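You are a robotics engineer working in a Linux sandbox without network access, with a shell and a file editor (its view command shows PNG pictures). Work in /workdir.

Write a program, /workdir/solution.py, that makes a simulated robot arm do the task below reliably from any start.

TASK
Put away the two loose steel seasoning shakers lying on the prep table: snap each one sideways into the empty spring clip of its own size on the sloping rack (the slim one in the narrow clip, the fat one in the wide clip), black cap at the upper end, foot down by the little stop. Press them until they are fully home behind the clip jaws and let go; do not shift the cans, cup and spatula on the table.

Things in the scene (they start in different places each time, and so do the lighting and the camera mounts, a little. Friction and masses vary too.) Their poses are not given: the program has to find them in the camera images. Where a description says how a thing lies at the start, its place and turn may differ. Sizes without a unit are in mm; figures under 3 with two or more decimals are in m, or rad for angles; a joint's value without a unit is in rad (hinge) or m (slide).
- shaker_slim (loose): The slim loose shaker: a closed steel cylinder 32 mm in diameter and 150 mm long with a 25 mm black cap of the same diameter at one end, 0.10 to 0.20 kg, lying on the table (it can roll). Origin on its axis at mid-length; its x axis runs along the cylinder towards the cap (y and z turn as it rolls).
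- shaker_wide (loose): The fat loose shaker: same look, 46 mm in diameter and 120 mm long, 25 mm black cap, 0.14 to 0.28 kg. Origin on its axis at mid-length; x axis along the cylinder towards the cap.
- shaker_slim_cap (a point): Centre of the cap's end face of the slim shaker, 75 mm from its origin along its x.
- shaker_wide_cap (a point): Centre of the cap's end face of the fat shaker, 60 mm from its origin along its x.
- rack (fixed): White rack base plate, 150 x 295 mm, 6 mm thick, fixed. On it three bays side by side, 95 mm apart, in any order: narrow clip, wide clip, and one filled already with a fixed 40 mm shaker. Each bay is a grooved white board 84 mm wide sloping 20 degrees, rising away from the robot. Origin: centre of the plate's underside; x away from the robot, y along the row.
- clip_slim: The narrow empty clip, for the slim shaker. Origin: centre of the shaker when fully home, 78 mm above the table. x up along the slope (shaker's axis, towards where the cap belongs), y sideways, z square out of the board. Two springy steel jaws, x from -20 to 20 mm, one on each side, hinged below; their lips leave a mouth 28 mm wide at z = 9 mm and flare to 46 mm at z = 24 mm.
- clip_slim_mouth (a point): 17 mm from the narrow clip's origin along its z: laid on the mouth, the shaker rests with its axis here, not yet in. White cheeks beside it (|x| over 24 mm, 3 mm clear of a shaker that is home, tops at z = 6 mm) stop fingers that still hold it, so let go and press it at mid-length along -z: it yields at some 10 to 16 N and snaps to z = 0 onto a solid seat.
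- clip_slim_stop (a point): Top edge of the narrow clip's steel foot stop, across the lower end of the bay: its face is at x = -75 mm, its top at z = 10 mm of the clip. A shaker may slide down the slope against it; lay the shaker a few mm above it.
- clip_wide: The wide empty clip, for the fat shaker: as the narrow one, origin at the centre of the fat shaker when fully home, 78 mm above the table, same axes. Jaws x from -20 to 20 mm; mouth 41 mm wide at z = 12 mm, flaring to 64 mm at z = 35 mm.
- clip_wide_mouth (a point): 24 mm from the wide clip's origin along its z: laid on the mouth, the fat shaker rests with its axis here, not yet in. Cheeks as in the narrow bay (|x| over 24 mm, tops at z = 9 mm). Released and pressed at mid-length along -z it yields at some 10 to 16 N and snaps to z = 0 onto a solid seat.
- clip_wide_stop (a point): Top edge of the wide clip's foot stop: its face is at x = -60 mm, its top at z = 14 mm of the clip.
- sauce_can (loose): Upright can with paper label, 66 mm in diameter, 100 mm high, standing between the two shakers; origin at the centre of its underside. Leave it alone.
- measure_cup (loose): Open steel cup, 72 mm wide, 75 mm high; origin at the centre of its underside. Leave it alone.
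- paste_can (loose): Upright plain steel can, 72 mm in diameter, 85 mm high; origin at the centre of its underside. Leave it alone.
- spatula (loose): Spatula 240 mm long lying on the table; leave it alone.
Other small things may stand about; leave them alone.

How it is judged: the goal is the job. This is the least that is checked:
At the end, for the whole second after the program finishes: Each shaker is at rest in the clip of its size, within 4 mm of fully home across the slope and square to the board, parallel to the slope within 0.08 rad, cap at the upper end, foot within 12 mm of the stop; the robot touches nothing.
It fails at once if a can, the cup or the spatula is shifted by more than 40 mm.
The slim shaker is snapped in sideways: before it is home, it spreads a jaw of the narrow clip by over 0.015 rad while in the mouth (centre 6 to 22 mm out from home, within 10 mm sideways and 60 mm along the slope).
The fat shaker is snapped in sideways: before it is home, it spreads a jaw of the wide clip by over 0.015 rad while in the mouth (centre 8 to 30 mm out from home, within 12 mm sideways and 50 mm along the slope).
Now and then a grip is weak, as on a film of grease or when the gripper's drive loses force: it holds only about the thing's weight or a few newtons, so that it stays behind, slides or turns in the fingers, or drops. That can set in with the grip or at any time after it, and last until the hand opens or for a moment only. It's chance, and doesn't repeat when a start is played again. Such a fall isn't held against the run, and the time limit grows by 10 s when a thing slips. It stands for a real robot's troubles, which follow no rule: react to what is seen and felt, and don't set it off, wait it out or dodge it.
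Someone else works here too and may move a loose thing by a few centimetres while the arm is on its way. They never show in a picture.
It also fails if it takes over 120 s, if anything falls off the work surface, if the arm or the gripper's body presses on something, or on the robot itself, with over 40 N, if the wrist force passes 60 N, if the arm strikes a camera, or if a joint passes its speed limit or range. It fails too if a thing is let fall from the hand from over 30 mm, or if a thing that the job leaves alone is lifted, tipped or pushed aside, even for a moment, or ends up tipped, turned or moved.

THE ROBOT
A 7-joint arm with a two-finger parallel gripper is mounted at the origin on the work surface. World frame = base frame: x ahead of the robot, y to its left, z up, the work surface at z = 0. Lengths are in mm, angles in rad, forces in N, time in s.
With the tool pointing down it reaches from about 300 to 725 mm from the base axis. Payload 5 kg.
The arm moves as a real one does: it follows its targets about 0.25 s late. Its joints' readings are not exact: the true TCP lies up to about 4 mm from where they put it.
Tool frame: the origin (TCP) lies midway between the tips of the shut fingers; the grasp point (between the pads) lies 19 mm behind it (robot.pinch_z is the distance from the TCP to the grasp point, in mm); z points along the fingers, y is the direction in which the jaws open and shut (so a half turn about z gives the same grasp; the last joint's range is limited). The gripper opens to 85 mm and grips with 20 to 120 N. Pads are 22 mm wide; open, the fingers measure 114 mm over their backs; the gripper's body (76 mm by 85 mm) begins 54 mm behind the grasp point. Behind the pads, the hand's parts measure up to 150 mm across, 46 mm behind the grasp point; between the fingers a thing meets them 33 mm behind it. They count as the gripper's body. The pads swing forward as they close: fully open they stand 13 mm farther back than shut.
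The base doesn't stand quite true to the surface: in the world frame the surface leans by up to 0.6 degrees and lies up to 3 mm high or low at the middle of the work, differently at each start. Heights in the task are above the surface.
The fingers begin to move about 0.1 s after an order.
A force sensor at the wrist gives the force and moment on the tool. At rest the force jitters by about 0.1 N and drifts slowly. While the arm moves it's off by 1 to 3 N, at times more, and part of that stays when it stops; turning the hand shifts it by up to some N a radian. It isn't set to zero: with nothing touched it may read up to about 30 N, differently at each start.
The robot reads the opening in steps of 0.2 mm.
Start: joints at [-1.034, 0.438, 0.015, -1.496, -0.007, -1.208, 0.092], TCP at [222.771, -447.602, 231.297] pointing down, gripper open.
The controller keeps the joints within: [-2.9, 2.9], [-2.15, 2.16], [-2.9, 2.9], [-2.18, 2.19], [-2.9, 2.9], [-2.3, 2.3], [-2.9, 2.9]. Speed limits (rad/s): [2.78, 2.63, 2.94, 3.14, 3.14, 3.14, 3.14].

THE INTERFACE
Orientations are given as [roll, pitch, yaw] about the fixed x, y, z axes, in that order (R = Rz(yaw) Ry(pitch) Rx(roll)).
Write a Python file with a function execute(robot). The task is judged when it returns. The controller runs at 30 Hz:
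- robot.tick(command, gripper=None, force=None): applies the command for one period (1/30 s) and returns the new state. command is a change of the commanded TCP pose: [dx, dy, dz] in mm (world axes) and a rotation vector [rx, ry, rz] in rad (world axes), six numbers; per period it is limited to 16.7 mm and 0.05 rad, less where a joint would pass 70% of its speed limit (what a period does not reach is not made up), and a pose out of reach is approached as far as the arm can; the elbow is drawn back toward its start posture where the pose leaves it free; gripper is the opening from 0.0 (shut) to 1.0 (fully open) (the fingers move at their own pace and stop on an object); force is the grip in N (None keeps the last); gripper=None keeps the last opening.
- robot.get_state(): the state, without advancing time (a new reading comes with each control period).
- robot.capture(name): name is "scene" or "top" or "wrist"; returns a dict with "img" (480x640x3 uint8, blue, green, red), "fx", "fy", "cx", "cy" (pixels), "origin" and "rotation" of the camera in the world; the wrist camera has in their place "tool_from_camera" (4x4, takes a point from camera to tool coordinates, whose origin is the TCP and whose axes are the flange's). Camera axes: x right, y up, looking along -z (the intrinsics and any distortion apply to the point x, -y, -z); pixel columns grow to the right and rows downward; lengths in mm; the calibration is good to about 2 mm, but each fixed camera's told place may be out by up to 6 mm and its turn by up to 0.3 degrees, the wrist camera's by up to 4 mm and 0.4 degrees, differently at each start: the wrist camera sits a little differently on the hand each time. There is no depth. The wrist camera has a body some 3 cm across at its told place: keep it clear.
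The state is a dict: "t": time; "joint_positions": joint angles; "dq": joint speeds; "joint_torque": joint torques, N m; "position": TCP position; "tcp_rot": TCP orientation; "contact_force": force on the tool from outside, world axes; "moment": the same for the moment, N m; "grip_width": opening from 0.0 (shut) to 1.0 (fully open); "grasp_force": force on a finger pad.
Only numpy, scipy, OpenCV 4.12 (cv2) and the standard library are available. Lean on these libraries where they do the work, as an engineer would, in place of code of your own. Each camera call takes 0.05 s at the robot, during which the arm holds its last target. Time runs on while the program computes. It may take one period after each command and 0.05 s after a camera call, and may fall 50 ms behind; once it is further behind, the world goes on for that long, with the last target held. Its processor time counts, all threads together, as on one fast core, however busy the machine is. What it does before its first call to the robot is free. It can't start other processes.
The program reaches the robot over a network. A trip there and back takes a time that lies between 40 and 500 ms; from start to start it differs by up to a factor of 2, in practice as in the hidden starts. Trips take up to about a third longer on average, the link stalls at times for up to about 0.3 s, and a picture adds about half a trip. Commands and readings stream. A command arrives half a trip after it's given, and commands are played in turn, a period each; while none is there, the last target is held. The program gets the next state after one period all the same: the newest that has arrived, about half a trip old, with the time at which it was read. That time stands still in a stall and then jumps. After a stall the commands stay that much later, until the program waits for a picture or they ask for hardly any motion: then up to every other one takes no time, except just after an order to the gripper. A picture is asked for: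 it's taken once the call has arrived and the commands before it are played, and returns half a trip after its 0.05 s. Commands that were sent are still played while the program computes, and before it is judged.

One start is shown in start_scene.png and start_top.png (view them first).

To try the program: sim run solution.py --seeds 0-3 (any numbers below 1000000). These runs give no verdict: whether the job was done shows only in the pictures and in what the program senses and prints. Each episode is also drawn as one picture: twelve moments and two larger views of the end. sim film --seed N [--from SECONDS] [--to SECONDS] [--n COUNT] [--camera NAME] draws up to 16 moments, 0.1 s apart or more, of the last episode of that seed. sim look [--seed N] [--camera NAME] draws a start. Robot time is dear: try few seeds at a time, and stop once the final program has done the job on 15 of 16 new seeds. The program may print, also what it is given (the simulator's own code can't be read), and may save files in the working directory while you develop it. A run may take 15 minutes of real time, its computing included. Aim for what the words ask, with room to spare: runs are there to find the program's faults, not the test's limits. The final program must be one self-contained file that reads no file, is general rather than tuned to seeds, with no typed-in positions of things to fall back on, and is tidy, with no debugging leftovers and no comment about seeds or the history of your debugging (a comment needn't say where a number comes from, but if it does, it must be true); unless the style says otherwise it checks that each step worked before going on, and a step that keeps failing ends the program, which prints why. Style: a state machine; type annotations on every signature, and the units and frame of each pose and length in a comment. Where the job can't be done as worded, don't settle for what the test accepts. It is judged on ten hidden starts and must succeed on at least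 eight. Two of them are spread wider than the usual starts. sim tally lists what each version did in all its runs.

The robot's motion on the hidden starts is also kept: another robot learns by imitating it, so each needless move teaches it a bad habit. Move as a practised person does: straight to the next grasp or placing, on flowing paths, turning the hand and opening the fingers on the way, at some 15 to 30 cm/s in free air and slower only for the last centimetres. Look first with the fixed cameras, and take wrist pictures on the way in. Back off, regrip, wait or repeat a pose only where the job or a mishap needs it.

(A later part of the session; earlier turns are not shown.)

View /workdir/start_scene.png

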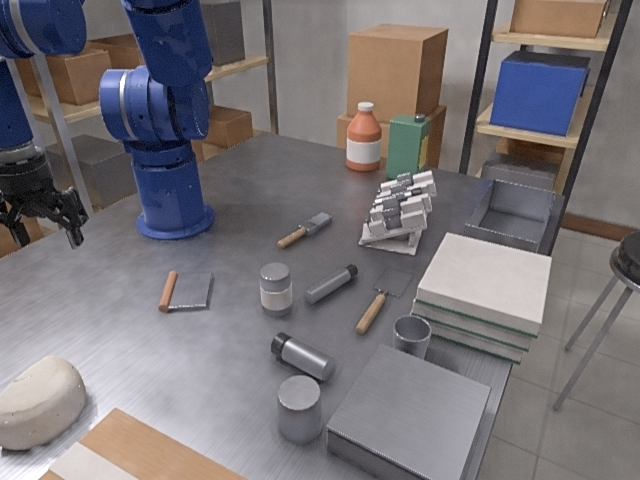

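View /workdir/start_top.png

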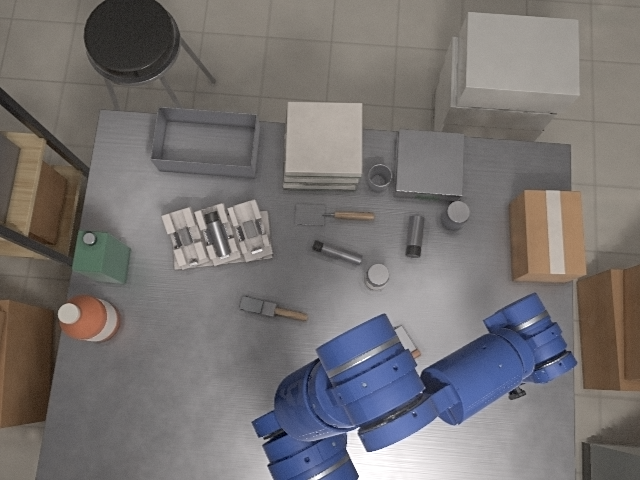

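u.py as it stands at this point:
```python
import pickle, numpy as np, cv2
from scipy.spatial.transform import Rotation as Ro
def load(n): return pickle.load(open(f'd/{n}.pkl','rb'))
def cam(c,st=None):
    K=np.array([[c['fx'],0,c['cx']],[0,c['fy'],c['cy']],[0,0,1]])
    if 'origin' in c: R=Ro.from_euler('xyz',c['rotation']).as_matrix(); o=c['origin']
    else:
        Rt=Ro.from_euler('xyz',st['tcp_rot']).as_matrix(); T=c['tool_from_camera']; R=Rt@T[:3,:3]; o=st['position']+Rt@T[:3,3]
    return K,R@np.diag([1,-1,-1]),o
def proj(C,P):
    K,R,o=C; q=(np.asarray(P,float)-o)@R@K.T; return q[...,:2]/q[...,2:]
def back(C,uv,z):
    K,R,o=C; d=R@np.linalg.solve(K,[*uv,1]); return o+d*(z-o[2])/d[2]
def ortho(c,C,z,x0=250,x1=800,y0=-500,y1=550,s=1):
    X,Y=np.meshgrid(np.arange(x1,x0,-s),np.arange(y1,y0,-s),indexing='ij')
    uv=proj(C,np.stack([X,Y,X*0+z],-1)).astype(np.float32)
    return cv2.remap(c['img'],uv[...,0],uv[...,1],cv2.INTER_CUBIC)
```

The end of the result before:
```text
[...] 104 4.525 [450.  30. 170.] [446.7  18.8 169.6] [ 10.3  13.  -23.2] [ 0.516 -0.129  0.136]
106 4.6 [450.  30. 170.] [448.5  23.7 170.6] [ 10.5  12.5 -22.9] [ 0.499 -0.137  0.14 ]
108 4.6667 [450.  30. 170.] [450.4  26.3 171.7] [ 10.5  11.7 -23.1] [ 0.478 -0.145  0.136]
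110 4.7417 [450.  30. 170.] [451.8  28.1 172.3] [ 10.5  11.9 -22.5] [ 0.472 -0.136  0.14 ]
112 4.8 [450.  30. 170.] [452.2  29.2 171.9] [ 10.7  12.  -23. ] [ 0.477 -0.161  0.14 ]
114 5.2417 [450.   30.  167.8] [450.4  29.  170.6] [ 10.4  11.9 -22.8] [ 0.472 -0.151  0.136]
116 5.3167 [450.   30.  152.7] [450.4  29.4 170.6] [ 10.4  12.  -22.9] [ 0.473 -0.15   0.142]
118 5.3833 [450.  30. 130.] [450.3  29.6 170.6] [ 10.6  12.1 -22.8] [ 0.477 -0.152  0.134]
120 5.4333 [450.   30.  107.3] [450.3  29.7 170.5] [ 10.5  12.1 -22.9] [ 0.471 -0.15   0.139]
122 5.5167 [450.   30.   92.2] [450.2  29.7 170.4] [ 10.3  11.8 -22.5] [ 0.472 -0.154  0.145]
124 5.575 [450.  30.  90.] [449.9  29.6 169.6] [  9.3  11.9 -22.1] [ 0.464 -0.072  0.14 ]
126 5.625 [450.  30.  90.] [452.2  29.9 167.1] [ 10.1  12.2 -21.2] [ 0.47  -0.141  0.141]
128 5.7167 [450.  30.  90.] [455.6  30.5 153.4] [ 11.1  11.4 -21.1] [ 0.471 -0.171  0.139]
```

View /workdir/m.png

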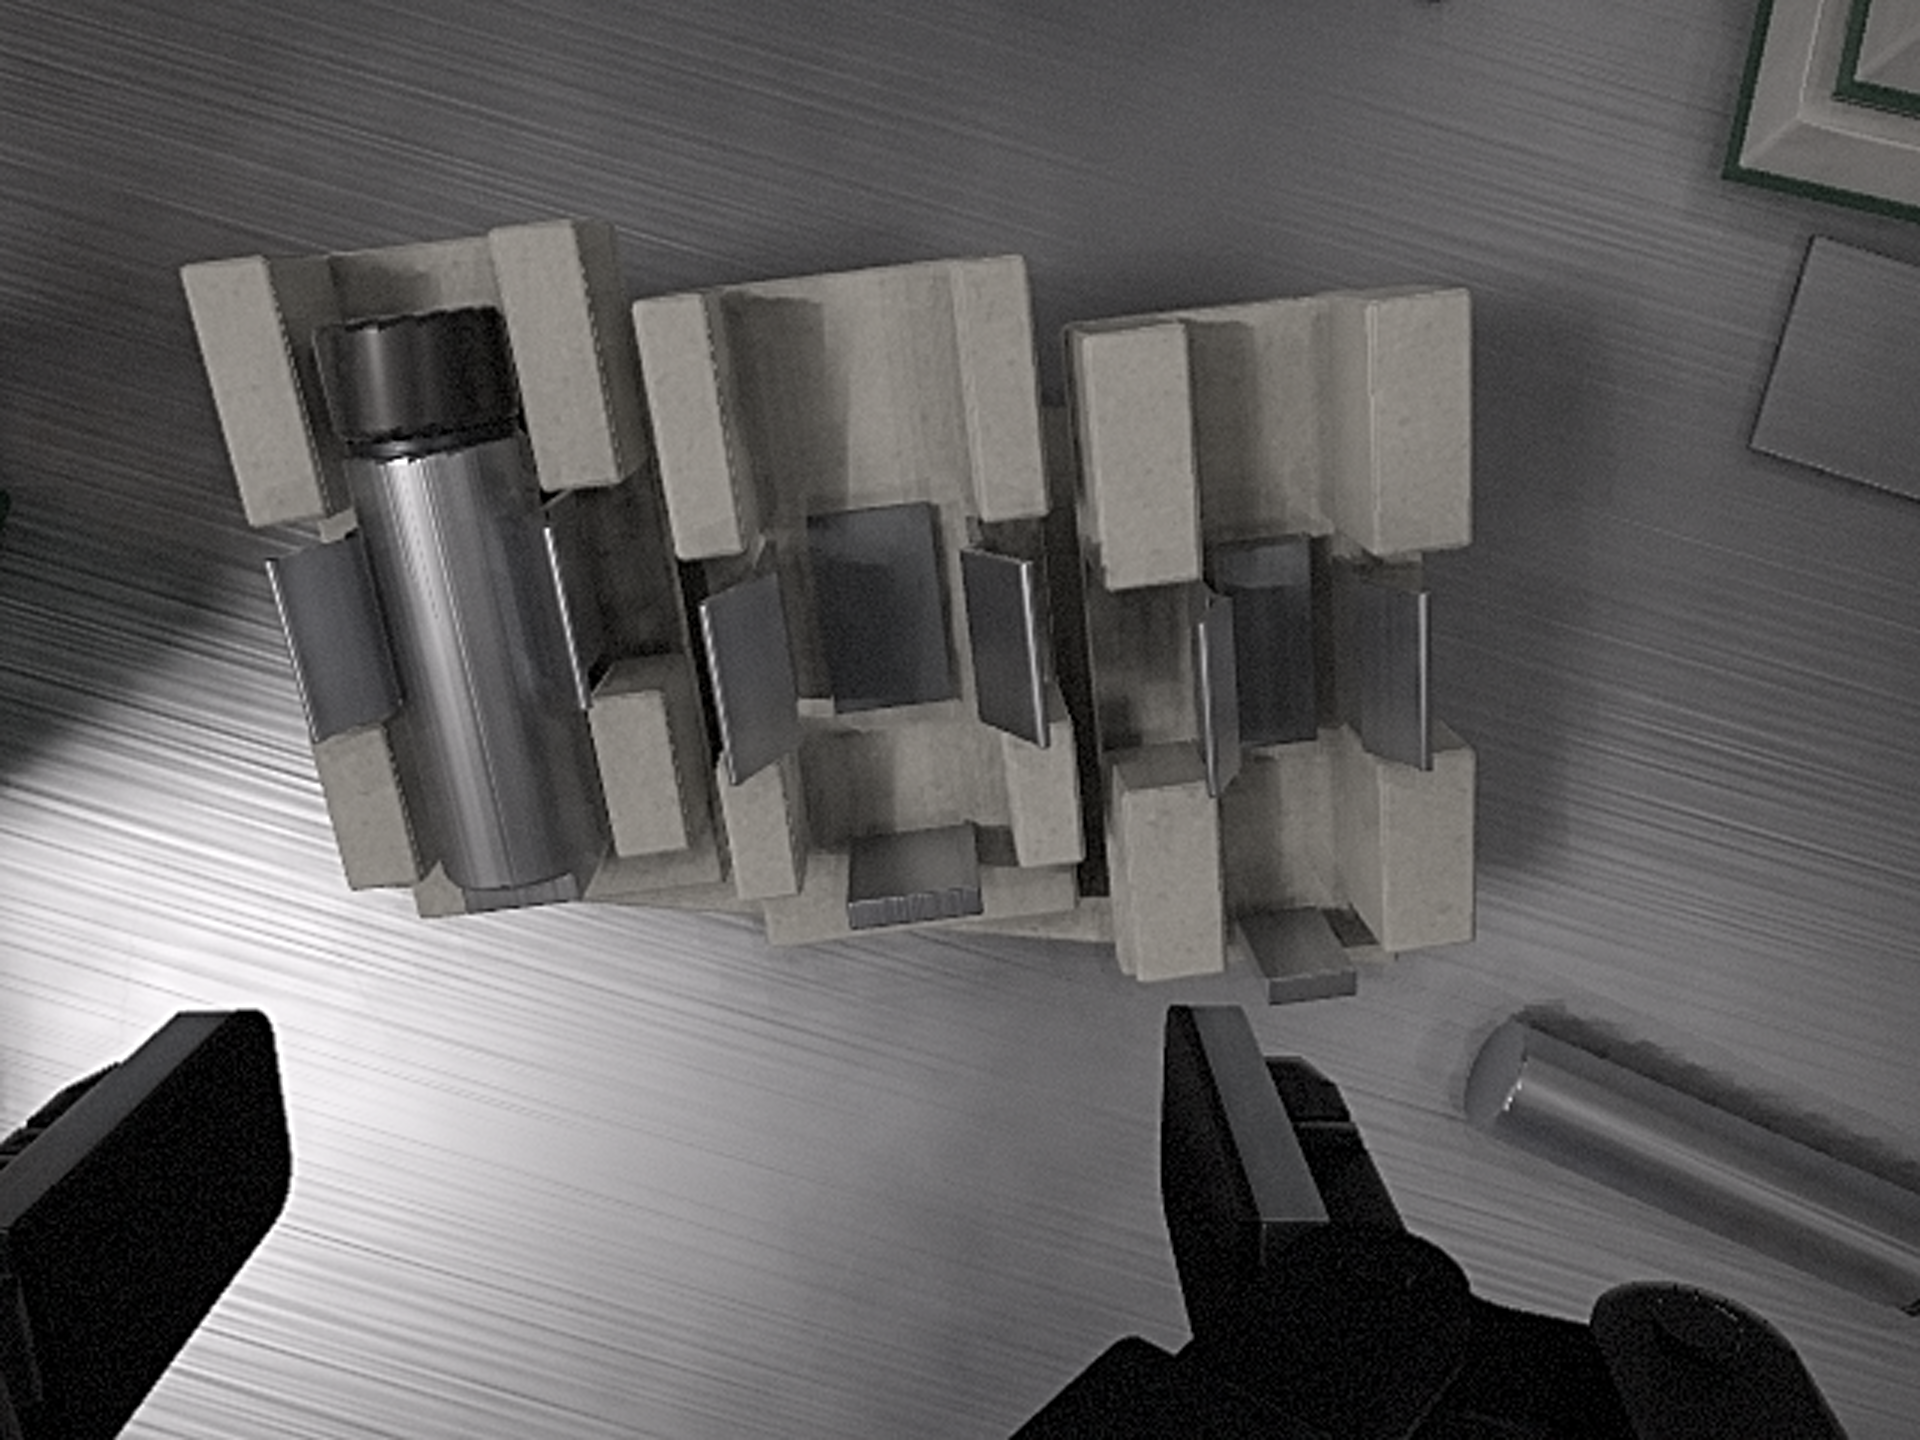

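```bash
cd /workdir; cat > geo.py <<'E'
from u import *
from scipy.optimize import least_squares
p,l=load('survey0'); C=cam(*p[6])
np.set_printoptions(precision=1,suppress=True)
def Rb(yaw): return Ro.from_euler('ZY',[yaw,-np.radians(20)]).as_matrix()
D={'slim':(6,[(1085,332),(1187,322),(1200,582),(1107,590),(1368,300),(1470,290),(1471,545),(1378,555),(1124,792),(1216,783),(1222,970),(1137,980),(1385,760),(1474,750),(1474,938),(1387,950)]),
'wide':(9,[(635,302),(703,294),(745,553),(678,560),(955,262),(1024,255),(1046,514),(982,520),(722,765),(780,760),(797,893),(737,899),(1005,730),(1070,722),(1082,861),(1022,866)]),
'fix':(8,[(181,267),(264,256),(325,516),(250,527),(490,230),(573,221),(622,483),(543,490),(315,738),(383,728),(418,884),(351,890),(592,697),(664,689),(687,848),(617,856)])}
for k,(z,uv) in D.items():
    uv=(np.array(uv)+.5)/3-.5
    def M(a):
        xu,xi,xl,yo,yi=a[0],24,a[1],a[2],a[3]
        return np.array([(x,y,z) for x0,x1 in((xu,xi),(-xi,-xl)) for y0,y1 in((yo,yi),(-yi,-yo)) for x,y in((x0,y0),(x0,y1),(x1,y1),(x1,y0))])
    f=least_squares(lambda v:(proj(C,M(v[4:])@Rb(v[3]).T+v[:3])-uv).ravel(),[530,330,78,.3,80,60,42,20]); print(k,f.x,f.x[3].round(3).item(),np.abs(f.fun).max())
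    R=Rb(f.x[3]); 
    for u in uv:
        a=(C[2]-f.x[:3])@R; d=(back(C,u,0)-C[2])@R; print((a+d*(z-a[2])/d[2])[:2],end=' ')
    print()
Q=np.array([s['joint_positions'] for _,s in l]);P=np.array([s['position'] for _,s in l])
def fk(Q,d):
    sg=(1,1,1,-1,1,-1,1);ax='zyzyzyz';r=Ro.identity(len(Q));p=np.zeros((len(Q),3))+[0,0,d[0]]
    for i in range(7):
        r=r*Ro.from_euler(ax[i],Q[:,i]*sg[i])
        if i in(2,4,6): p=p+r.apply([0,0,d[i//2]])
        if i<5: p=p+r.apply([d[4+i],0,0])
    return p
f=least_squares(lambda d:(fk(Q,d)-P).ravel(),[300,300,300,300,0,0,0,0,0]);print(f.x,np.abs(f.fun).max())
E
python3 geo.py;  python3 -c "
from u import *
a=[]
for i in range(16):
    d=load(f'cap{i}'); a.append(ortho(d['top'],cam(d['top']),80,330,720,110,560,s=0.95))
cv2.imwrite('m.png',np.vstack([np.hstack(a[i:i+4]) for i in range(0,16,4)]))
"
```

View /workdir/m.png

```text
slim [551.3 229.7  88.4   0.4  79.   72.5  40.7  19.7] 0.418 1.1866572480863056
[79.3 40.7] [78.9 19.2] [23.3 19.9] [24.  40.6] [ 79. -19.] [ 78.6 -40.6] [ 24.3 -40.6] [ 24.5 -19.8] [-23.9  40.6] [-24.4  19.2] [-72.6  20.5] [-72.5  41.2] [-23.8 -20.3] [-24. -41.] [-72.2 -40.8] [-72.6 -19.6] 
wide [530.6 321.3  90.9   0.4  78.   57.6  40.3  26.1] 0.42 1.8566375976761549
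[77.9 40.2] [77.8 26.1] [23.6 26.1] [23.8 40.7] [ 78.2 -26.2] [ 77.9 -40.5] [ 24.1 -39.8] [ 24.5 -25.9] [-23.9  39. ] [-24.4  25.8] [-57.5  26.9] [-57.2  41. ] [-23.8 -25.8] [-23.8 -40.7] [-58.3 -40.4] [-57.7 -26.3] 
fix [509.7 411.4  93.2   0.4  77.7  62.4  40.1  23.6] 0.423 2.0579517498869677
[77.8 40.3] [78.  23.2] [24.3 24.2] [24.  40.6] [ 77.7 -23.3] [ 77.4 -40.4] [ 23.5 -40.2] [ 24.1 -23.2] [-24.7  38.8] [-24.3  23.3] [-62.9  24.3] [-62.3  40. ] [-23.2 -24.5] [-23.4 -40.9] [-62.4 -39.3] [-62.2 -22.8] 
[413.5 354.2 329.4 321.   62.8  29.5  -3.8 -35.2 102.7] 97.75123100895462
```

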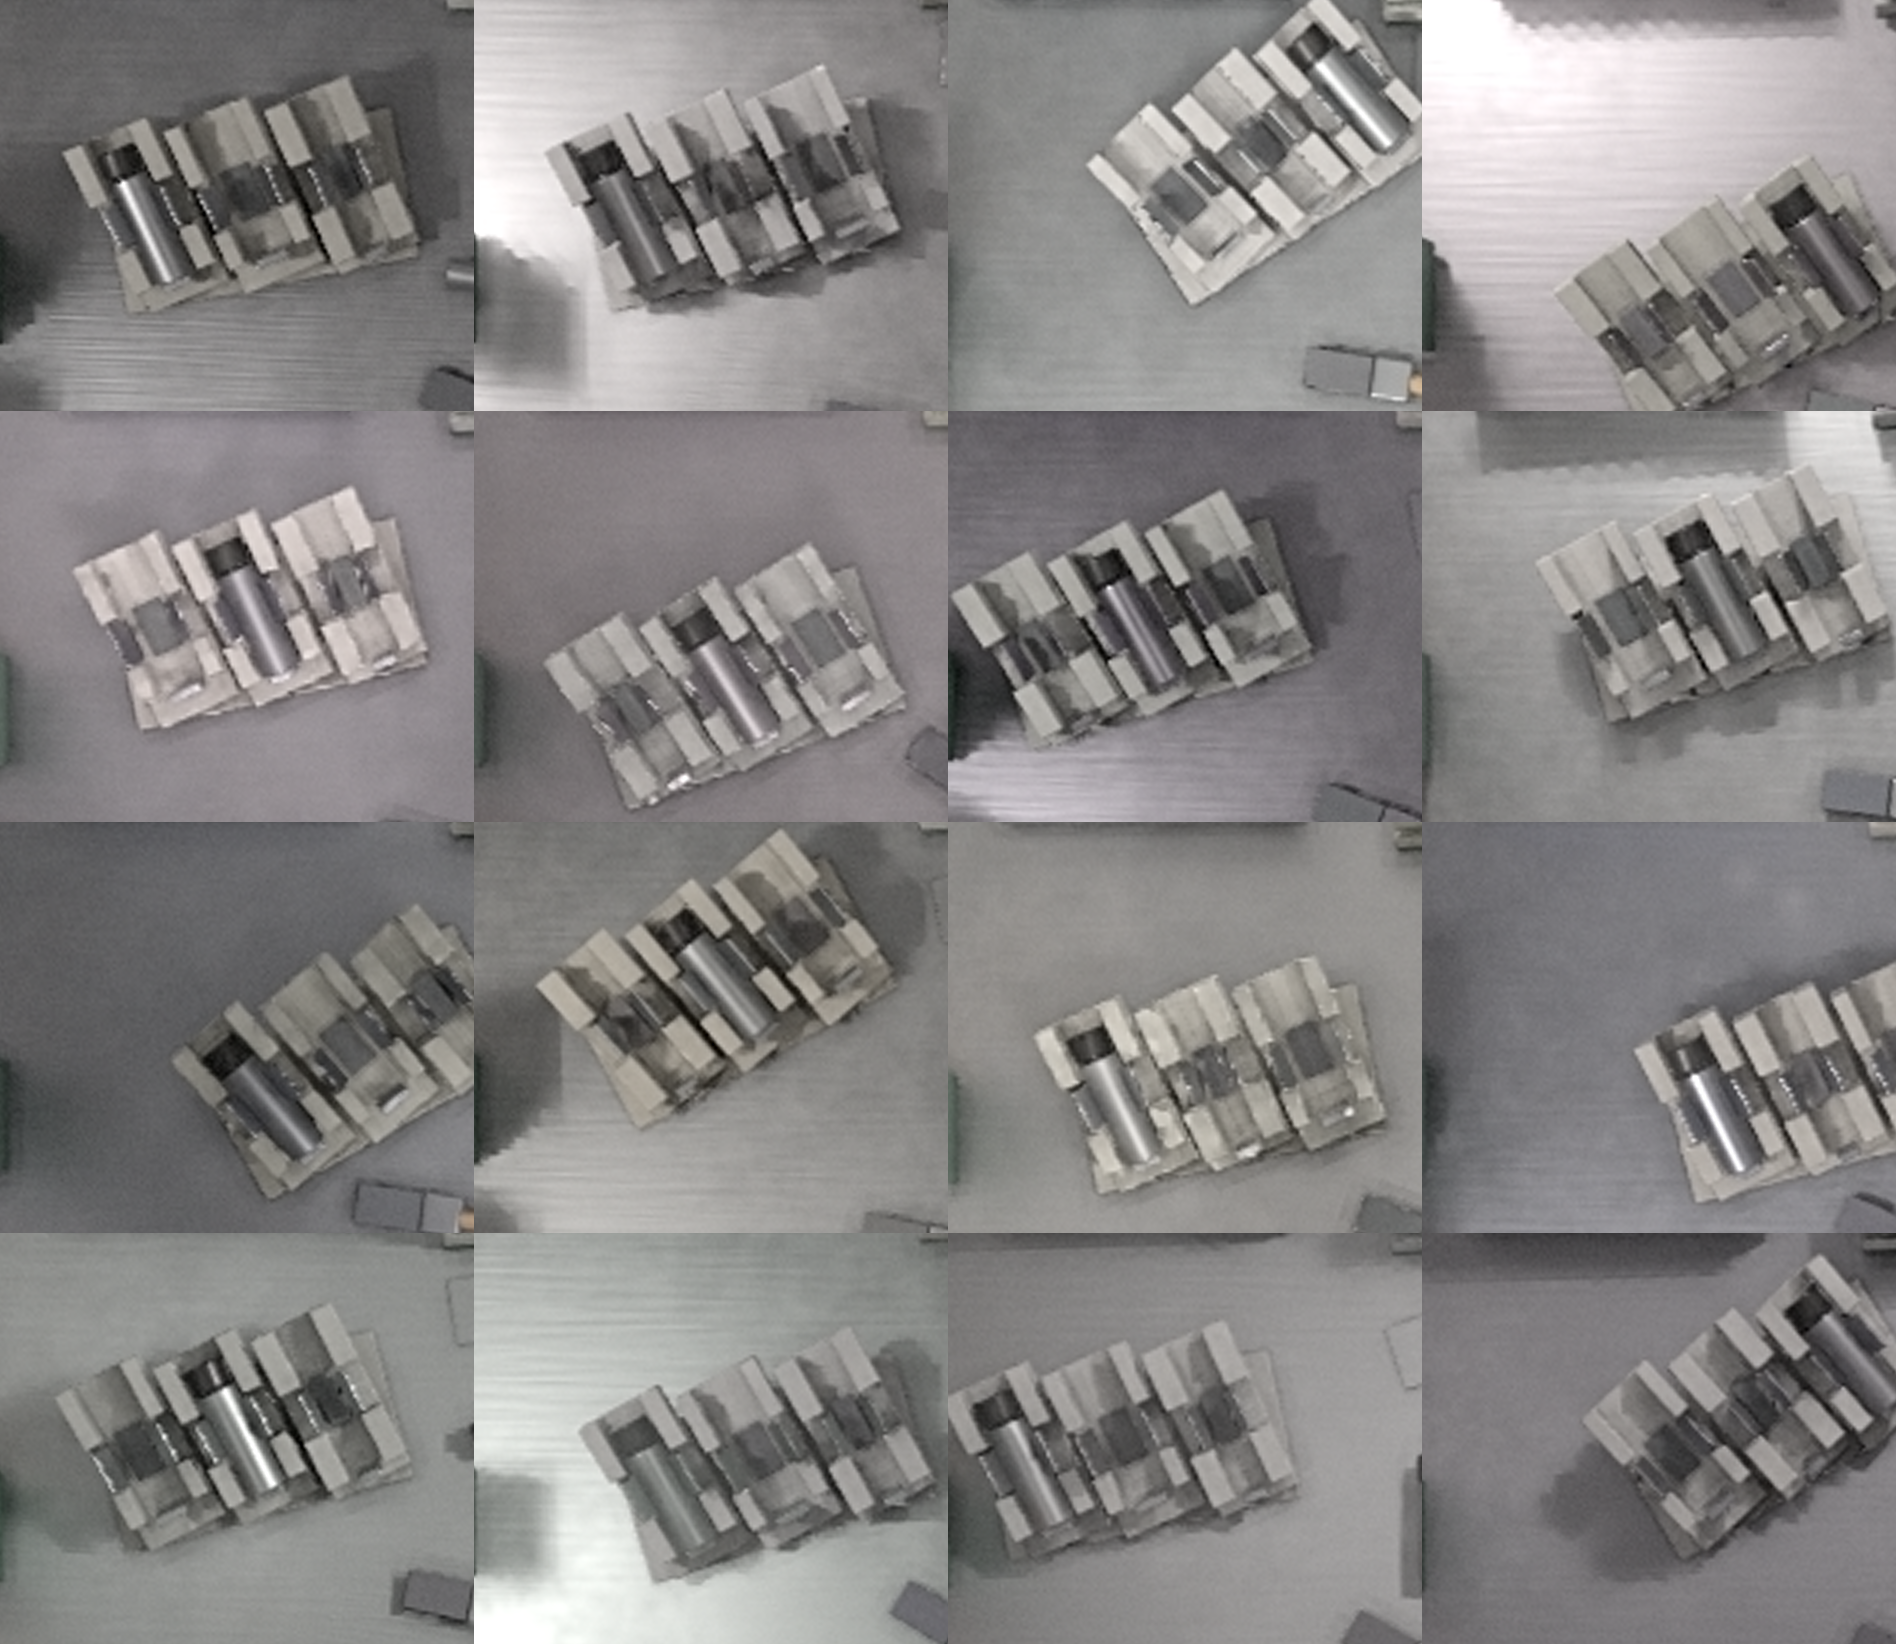

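```bash
cd /workdir; cat > t.py <<'E'
from u import *
a=[]
for i in range(0,16,2):
    d=load(f'cap{i}'); c=d['wrist']; C=cam(c,{'tcp_rot':[0,0,0],'position':np.zeros(3)})
    im=cv2.resize(((c['img'][300:]/255.)**.6*255).astype(np.uint8),None,fx=1.5,fy=1.5,interpolation=cv2.INTER_CUBIC)
    for s in(1,-1):
        for x in (11,-11):
            for y in (42.7,50):
                for z in(-13.1,-50.6):
                    u=(proj(C,[x,s*y,z])-[0,300]+.5)*1.5-.5; cv2.circle(im,tuple(np.round(u).astype(int)),2,(0,0,255),-1)
    a.append(im); print(c['tool_from_camera'][:3,3].round(1),round(c['fx']),round(c['cx']),round(c['cy']),d['state']['grip_width'])
cv2.imwrite('m.png',np.vstack([np.hstack(a[i:i+2]) for i in range(0,8,2)]))
a=[cv2.resize(load(f'cap{i}')['scene']['img'][120:,120:560],None,fx=1.1,fy=1.1) for i in range(16)]
cv2.imwrite('m2.png',np.vstack([np.hstack(a[i:i+4]) for i in range(0,16,4)]))
E
python3 t.py
```

View /workdir/m.png

View /workdir/m2.png

```text
[  71.8   25.5 -143.5] 492 321 245 1.0002810304449647
[  71.8   25.5 -143.5] 492 321 245 1.0002810304449647
[  71.8   25.5 -143.5] 492 321 245 1.0002810304449647
[  71.8   25.5 -143.5] 492 321 245 1.0002810304449647
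[  71.8   25.5 -143.5] 492 321 245 1.0002810304449647
[  71.8   25.5 -143.5] 492 321 245 1.0002810304449647
[  71.8   25.5 -143.5] 492 321 245 1.0002810304449647
[  71.8   25.5 -143.5] 492 321 245 1.0002810304449647
```

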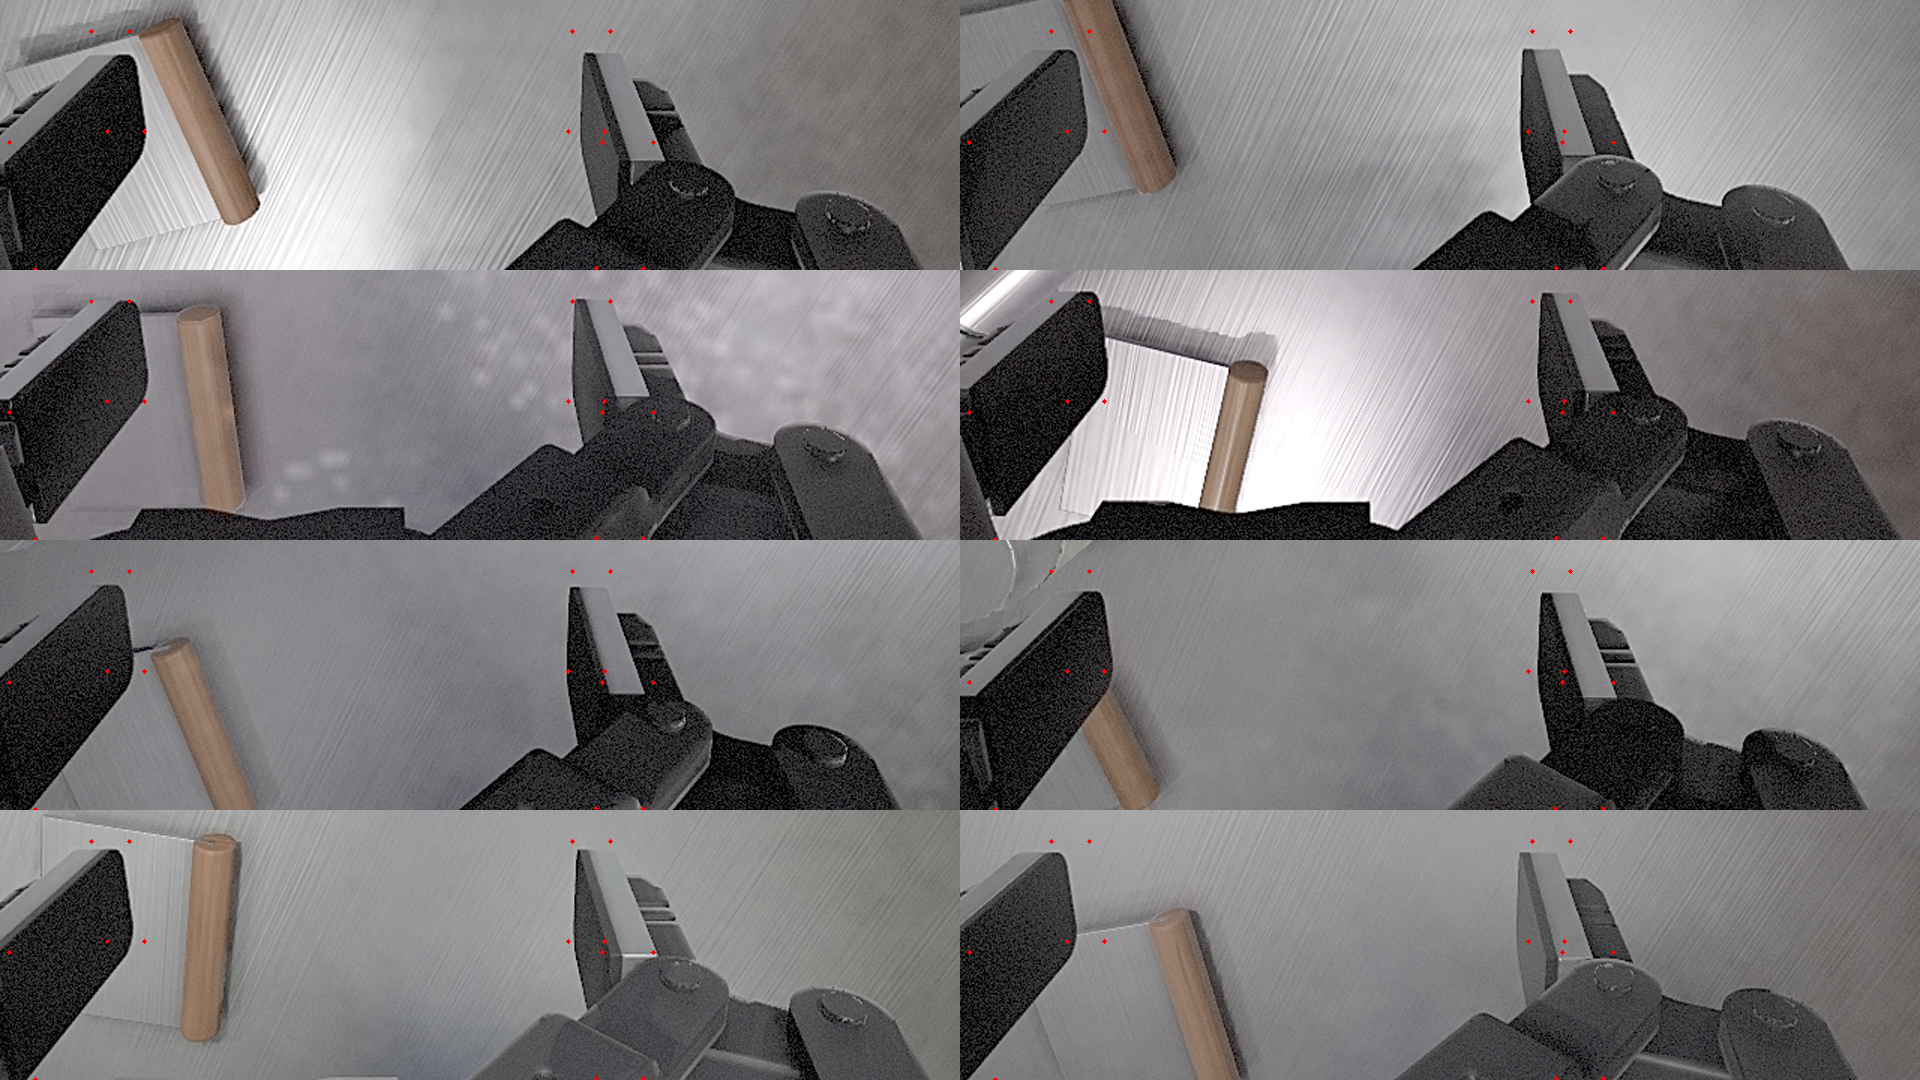

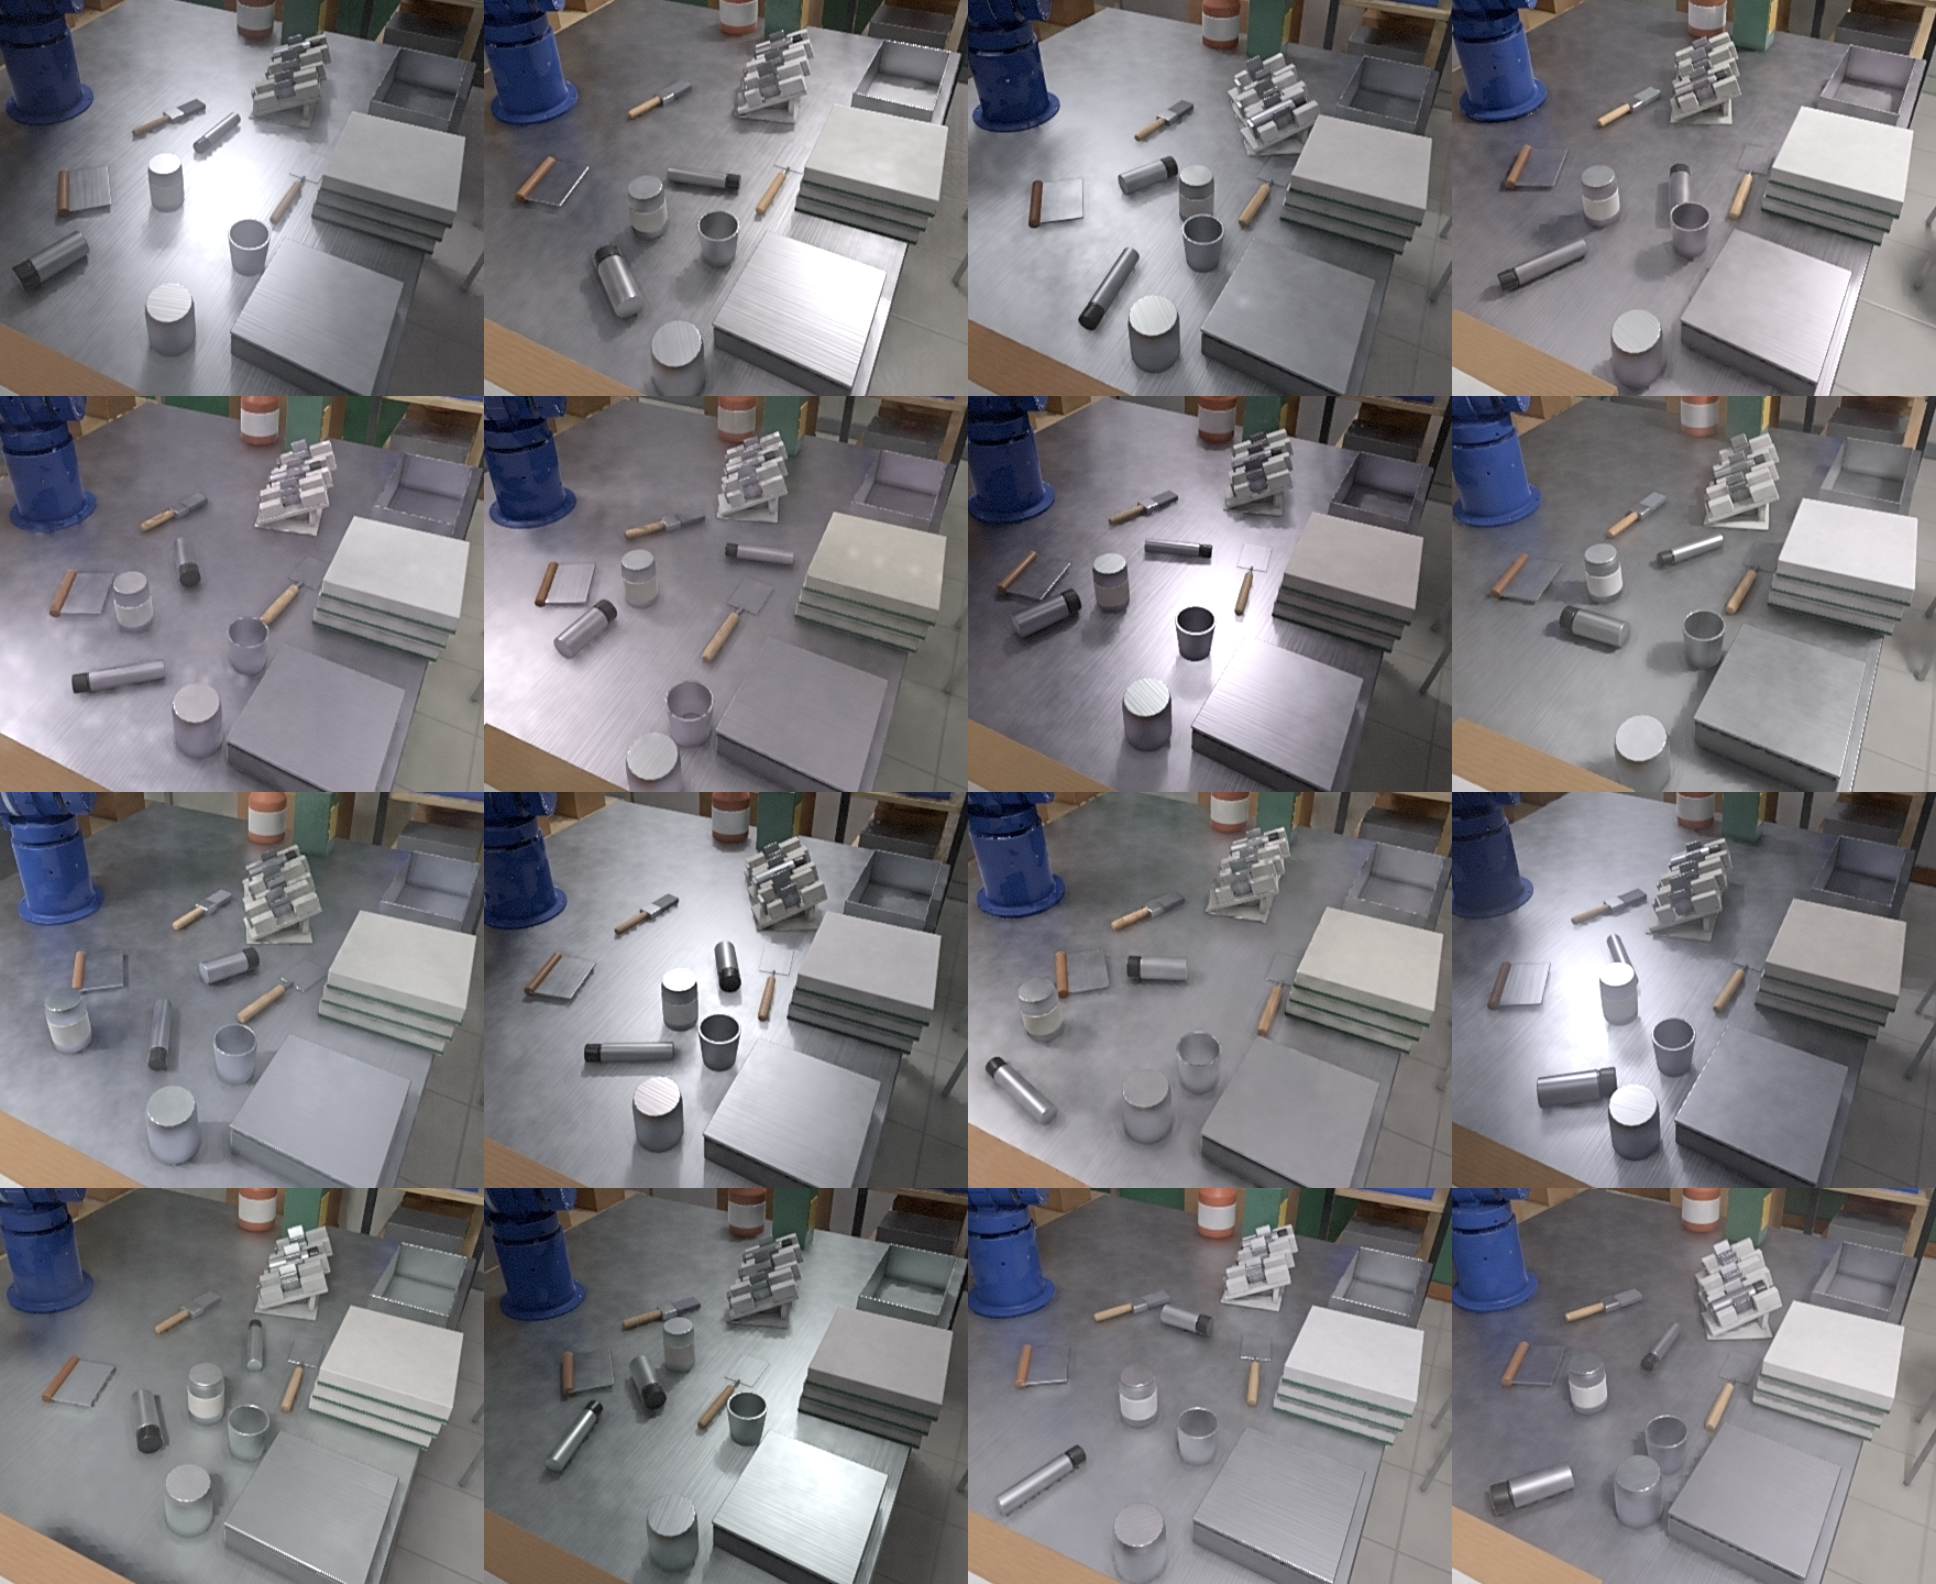

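```bash
cd /workdir; cat >> geo.py <<'E'
print('---')
def bp(o,yaw,uv,z):
    R=Rb(yaw); out=[]
    for u in (np.array(uv)+.5)/3-.5:
        a=(C[2]-o)@R; d=(back(C,u,0)-C[2])@R; out.append((a+d*(z-a[2])/d[2])[:2])
    return np.array(out).ravel()
S=np.array([551.3,229.7,88.4]);W=np.array([530.6,321.3,90.9]);F=np.array([509.7,411.4,93.2])
print('slim seat',bp(S,.42,[(1212,546),(1309,535),(1316,740),(1240,747)],-16))
print('slim stop',bp(S,.42,[(1268,980),(1355,972),(1356,994),(1271,1003)],10))
print('slim jaw',bp(S,.42,[(1201,620),(1214,797),(1426,592),(1426,768)],24))
print('wide seat',bp(W,.42,[(808,515),(930,502),(951,699),(833,713)],-23))
print('wide stop',bp(W,.42,[(849,903),(980,889),(982,912),(850,927)],14))
print('wide jaw',bp(W,.42,[(704,604),(735,783),(1028,562),(1046,746)],35))
print('fix jaw',bp(F,.42,[(270,560),(312,738),(548,530),(588,708)],30))
print('fix cap top',bp(F,.42,[(380,318),(415,458),(500,888)],20))
print('fix stop',bp(F,.42,[(467,910),(579,898)],12))
for z in (-22,-26,-30): print('board',z,bp(W,.42,[(770,946),(1077,912),(830,275)],z),bp(F,.42,[(420,917),(725,882)],z))
E
python3 geo.py | sed -n '/---/,$p'
```

```text
---
slim seat [ 26.3  12.5  26.1 -10.5 -24.9 -10.1 -24.3   8.7]
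slim stop [-74.6  10.5 -75.3 -10.5 -81.2 -10.5 -80.8  10.1]
slim jaw [ 19.4  23.4 -20.6  23.1  19.6 -24.3 -19.9 -23.7]
wide seat [ 25.   13.9  24.6 -15.2 -24.6 -14.5 -24.5  15. ]
wide stop [-59.5  14.7 -60.  -15.8 -65.9 -15.6 -65.5  15.3]
wide jaw [ 18.9  32.6 -19.7  32.6  19.5 -33.2 -19.9 -33.1]
fix jaw [ 19.5  28.5 -18.7  29.6  18.8 -28.1 -19.5 -28.8]
fix cap top [ 63.3  -1.   35.2  -1.6 -61.7   1.4]
fix stop [-69.4  12.8 -69.8 -13.4]
board -22 [-84.9  40.  -86.  -40.4  78.3   1. ] [-83.8  37.7 -84.5 -41.5]
board -26 [-86.8  40.6 -87.9 -40.7  78.3   1.2] [-85.5  39.3 -86.2 -40.8]
board -30 [-88.7  41.3 -89.8 -41.   78.3   1.4] [-87.2  40.9 -87.9 -40.1]
```

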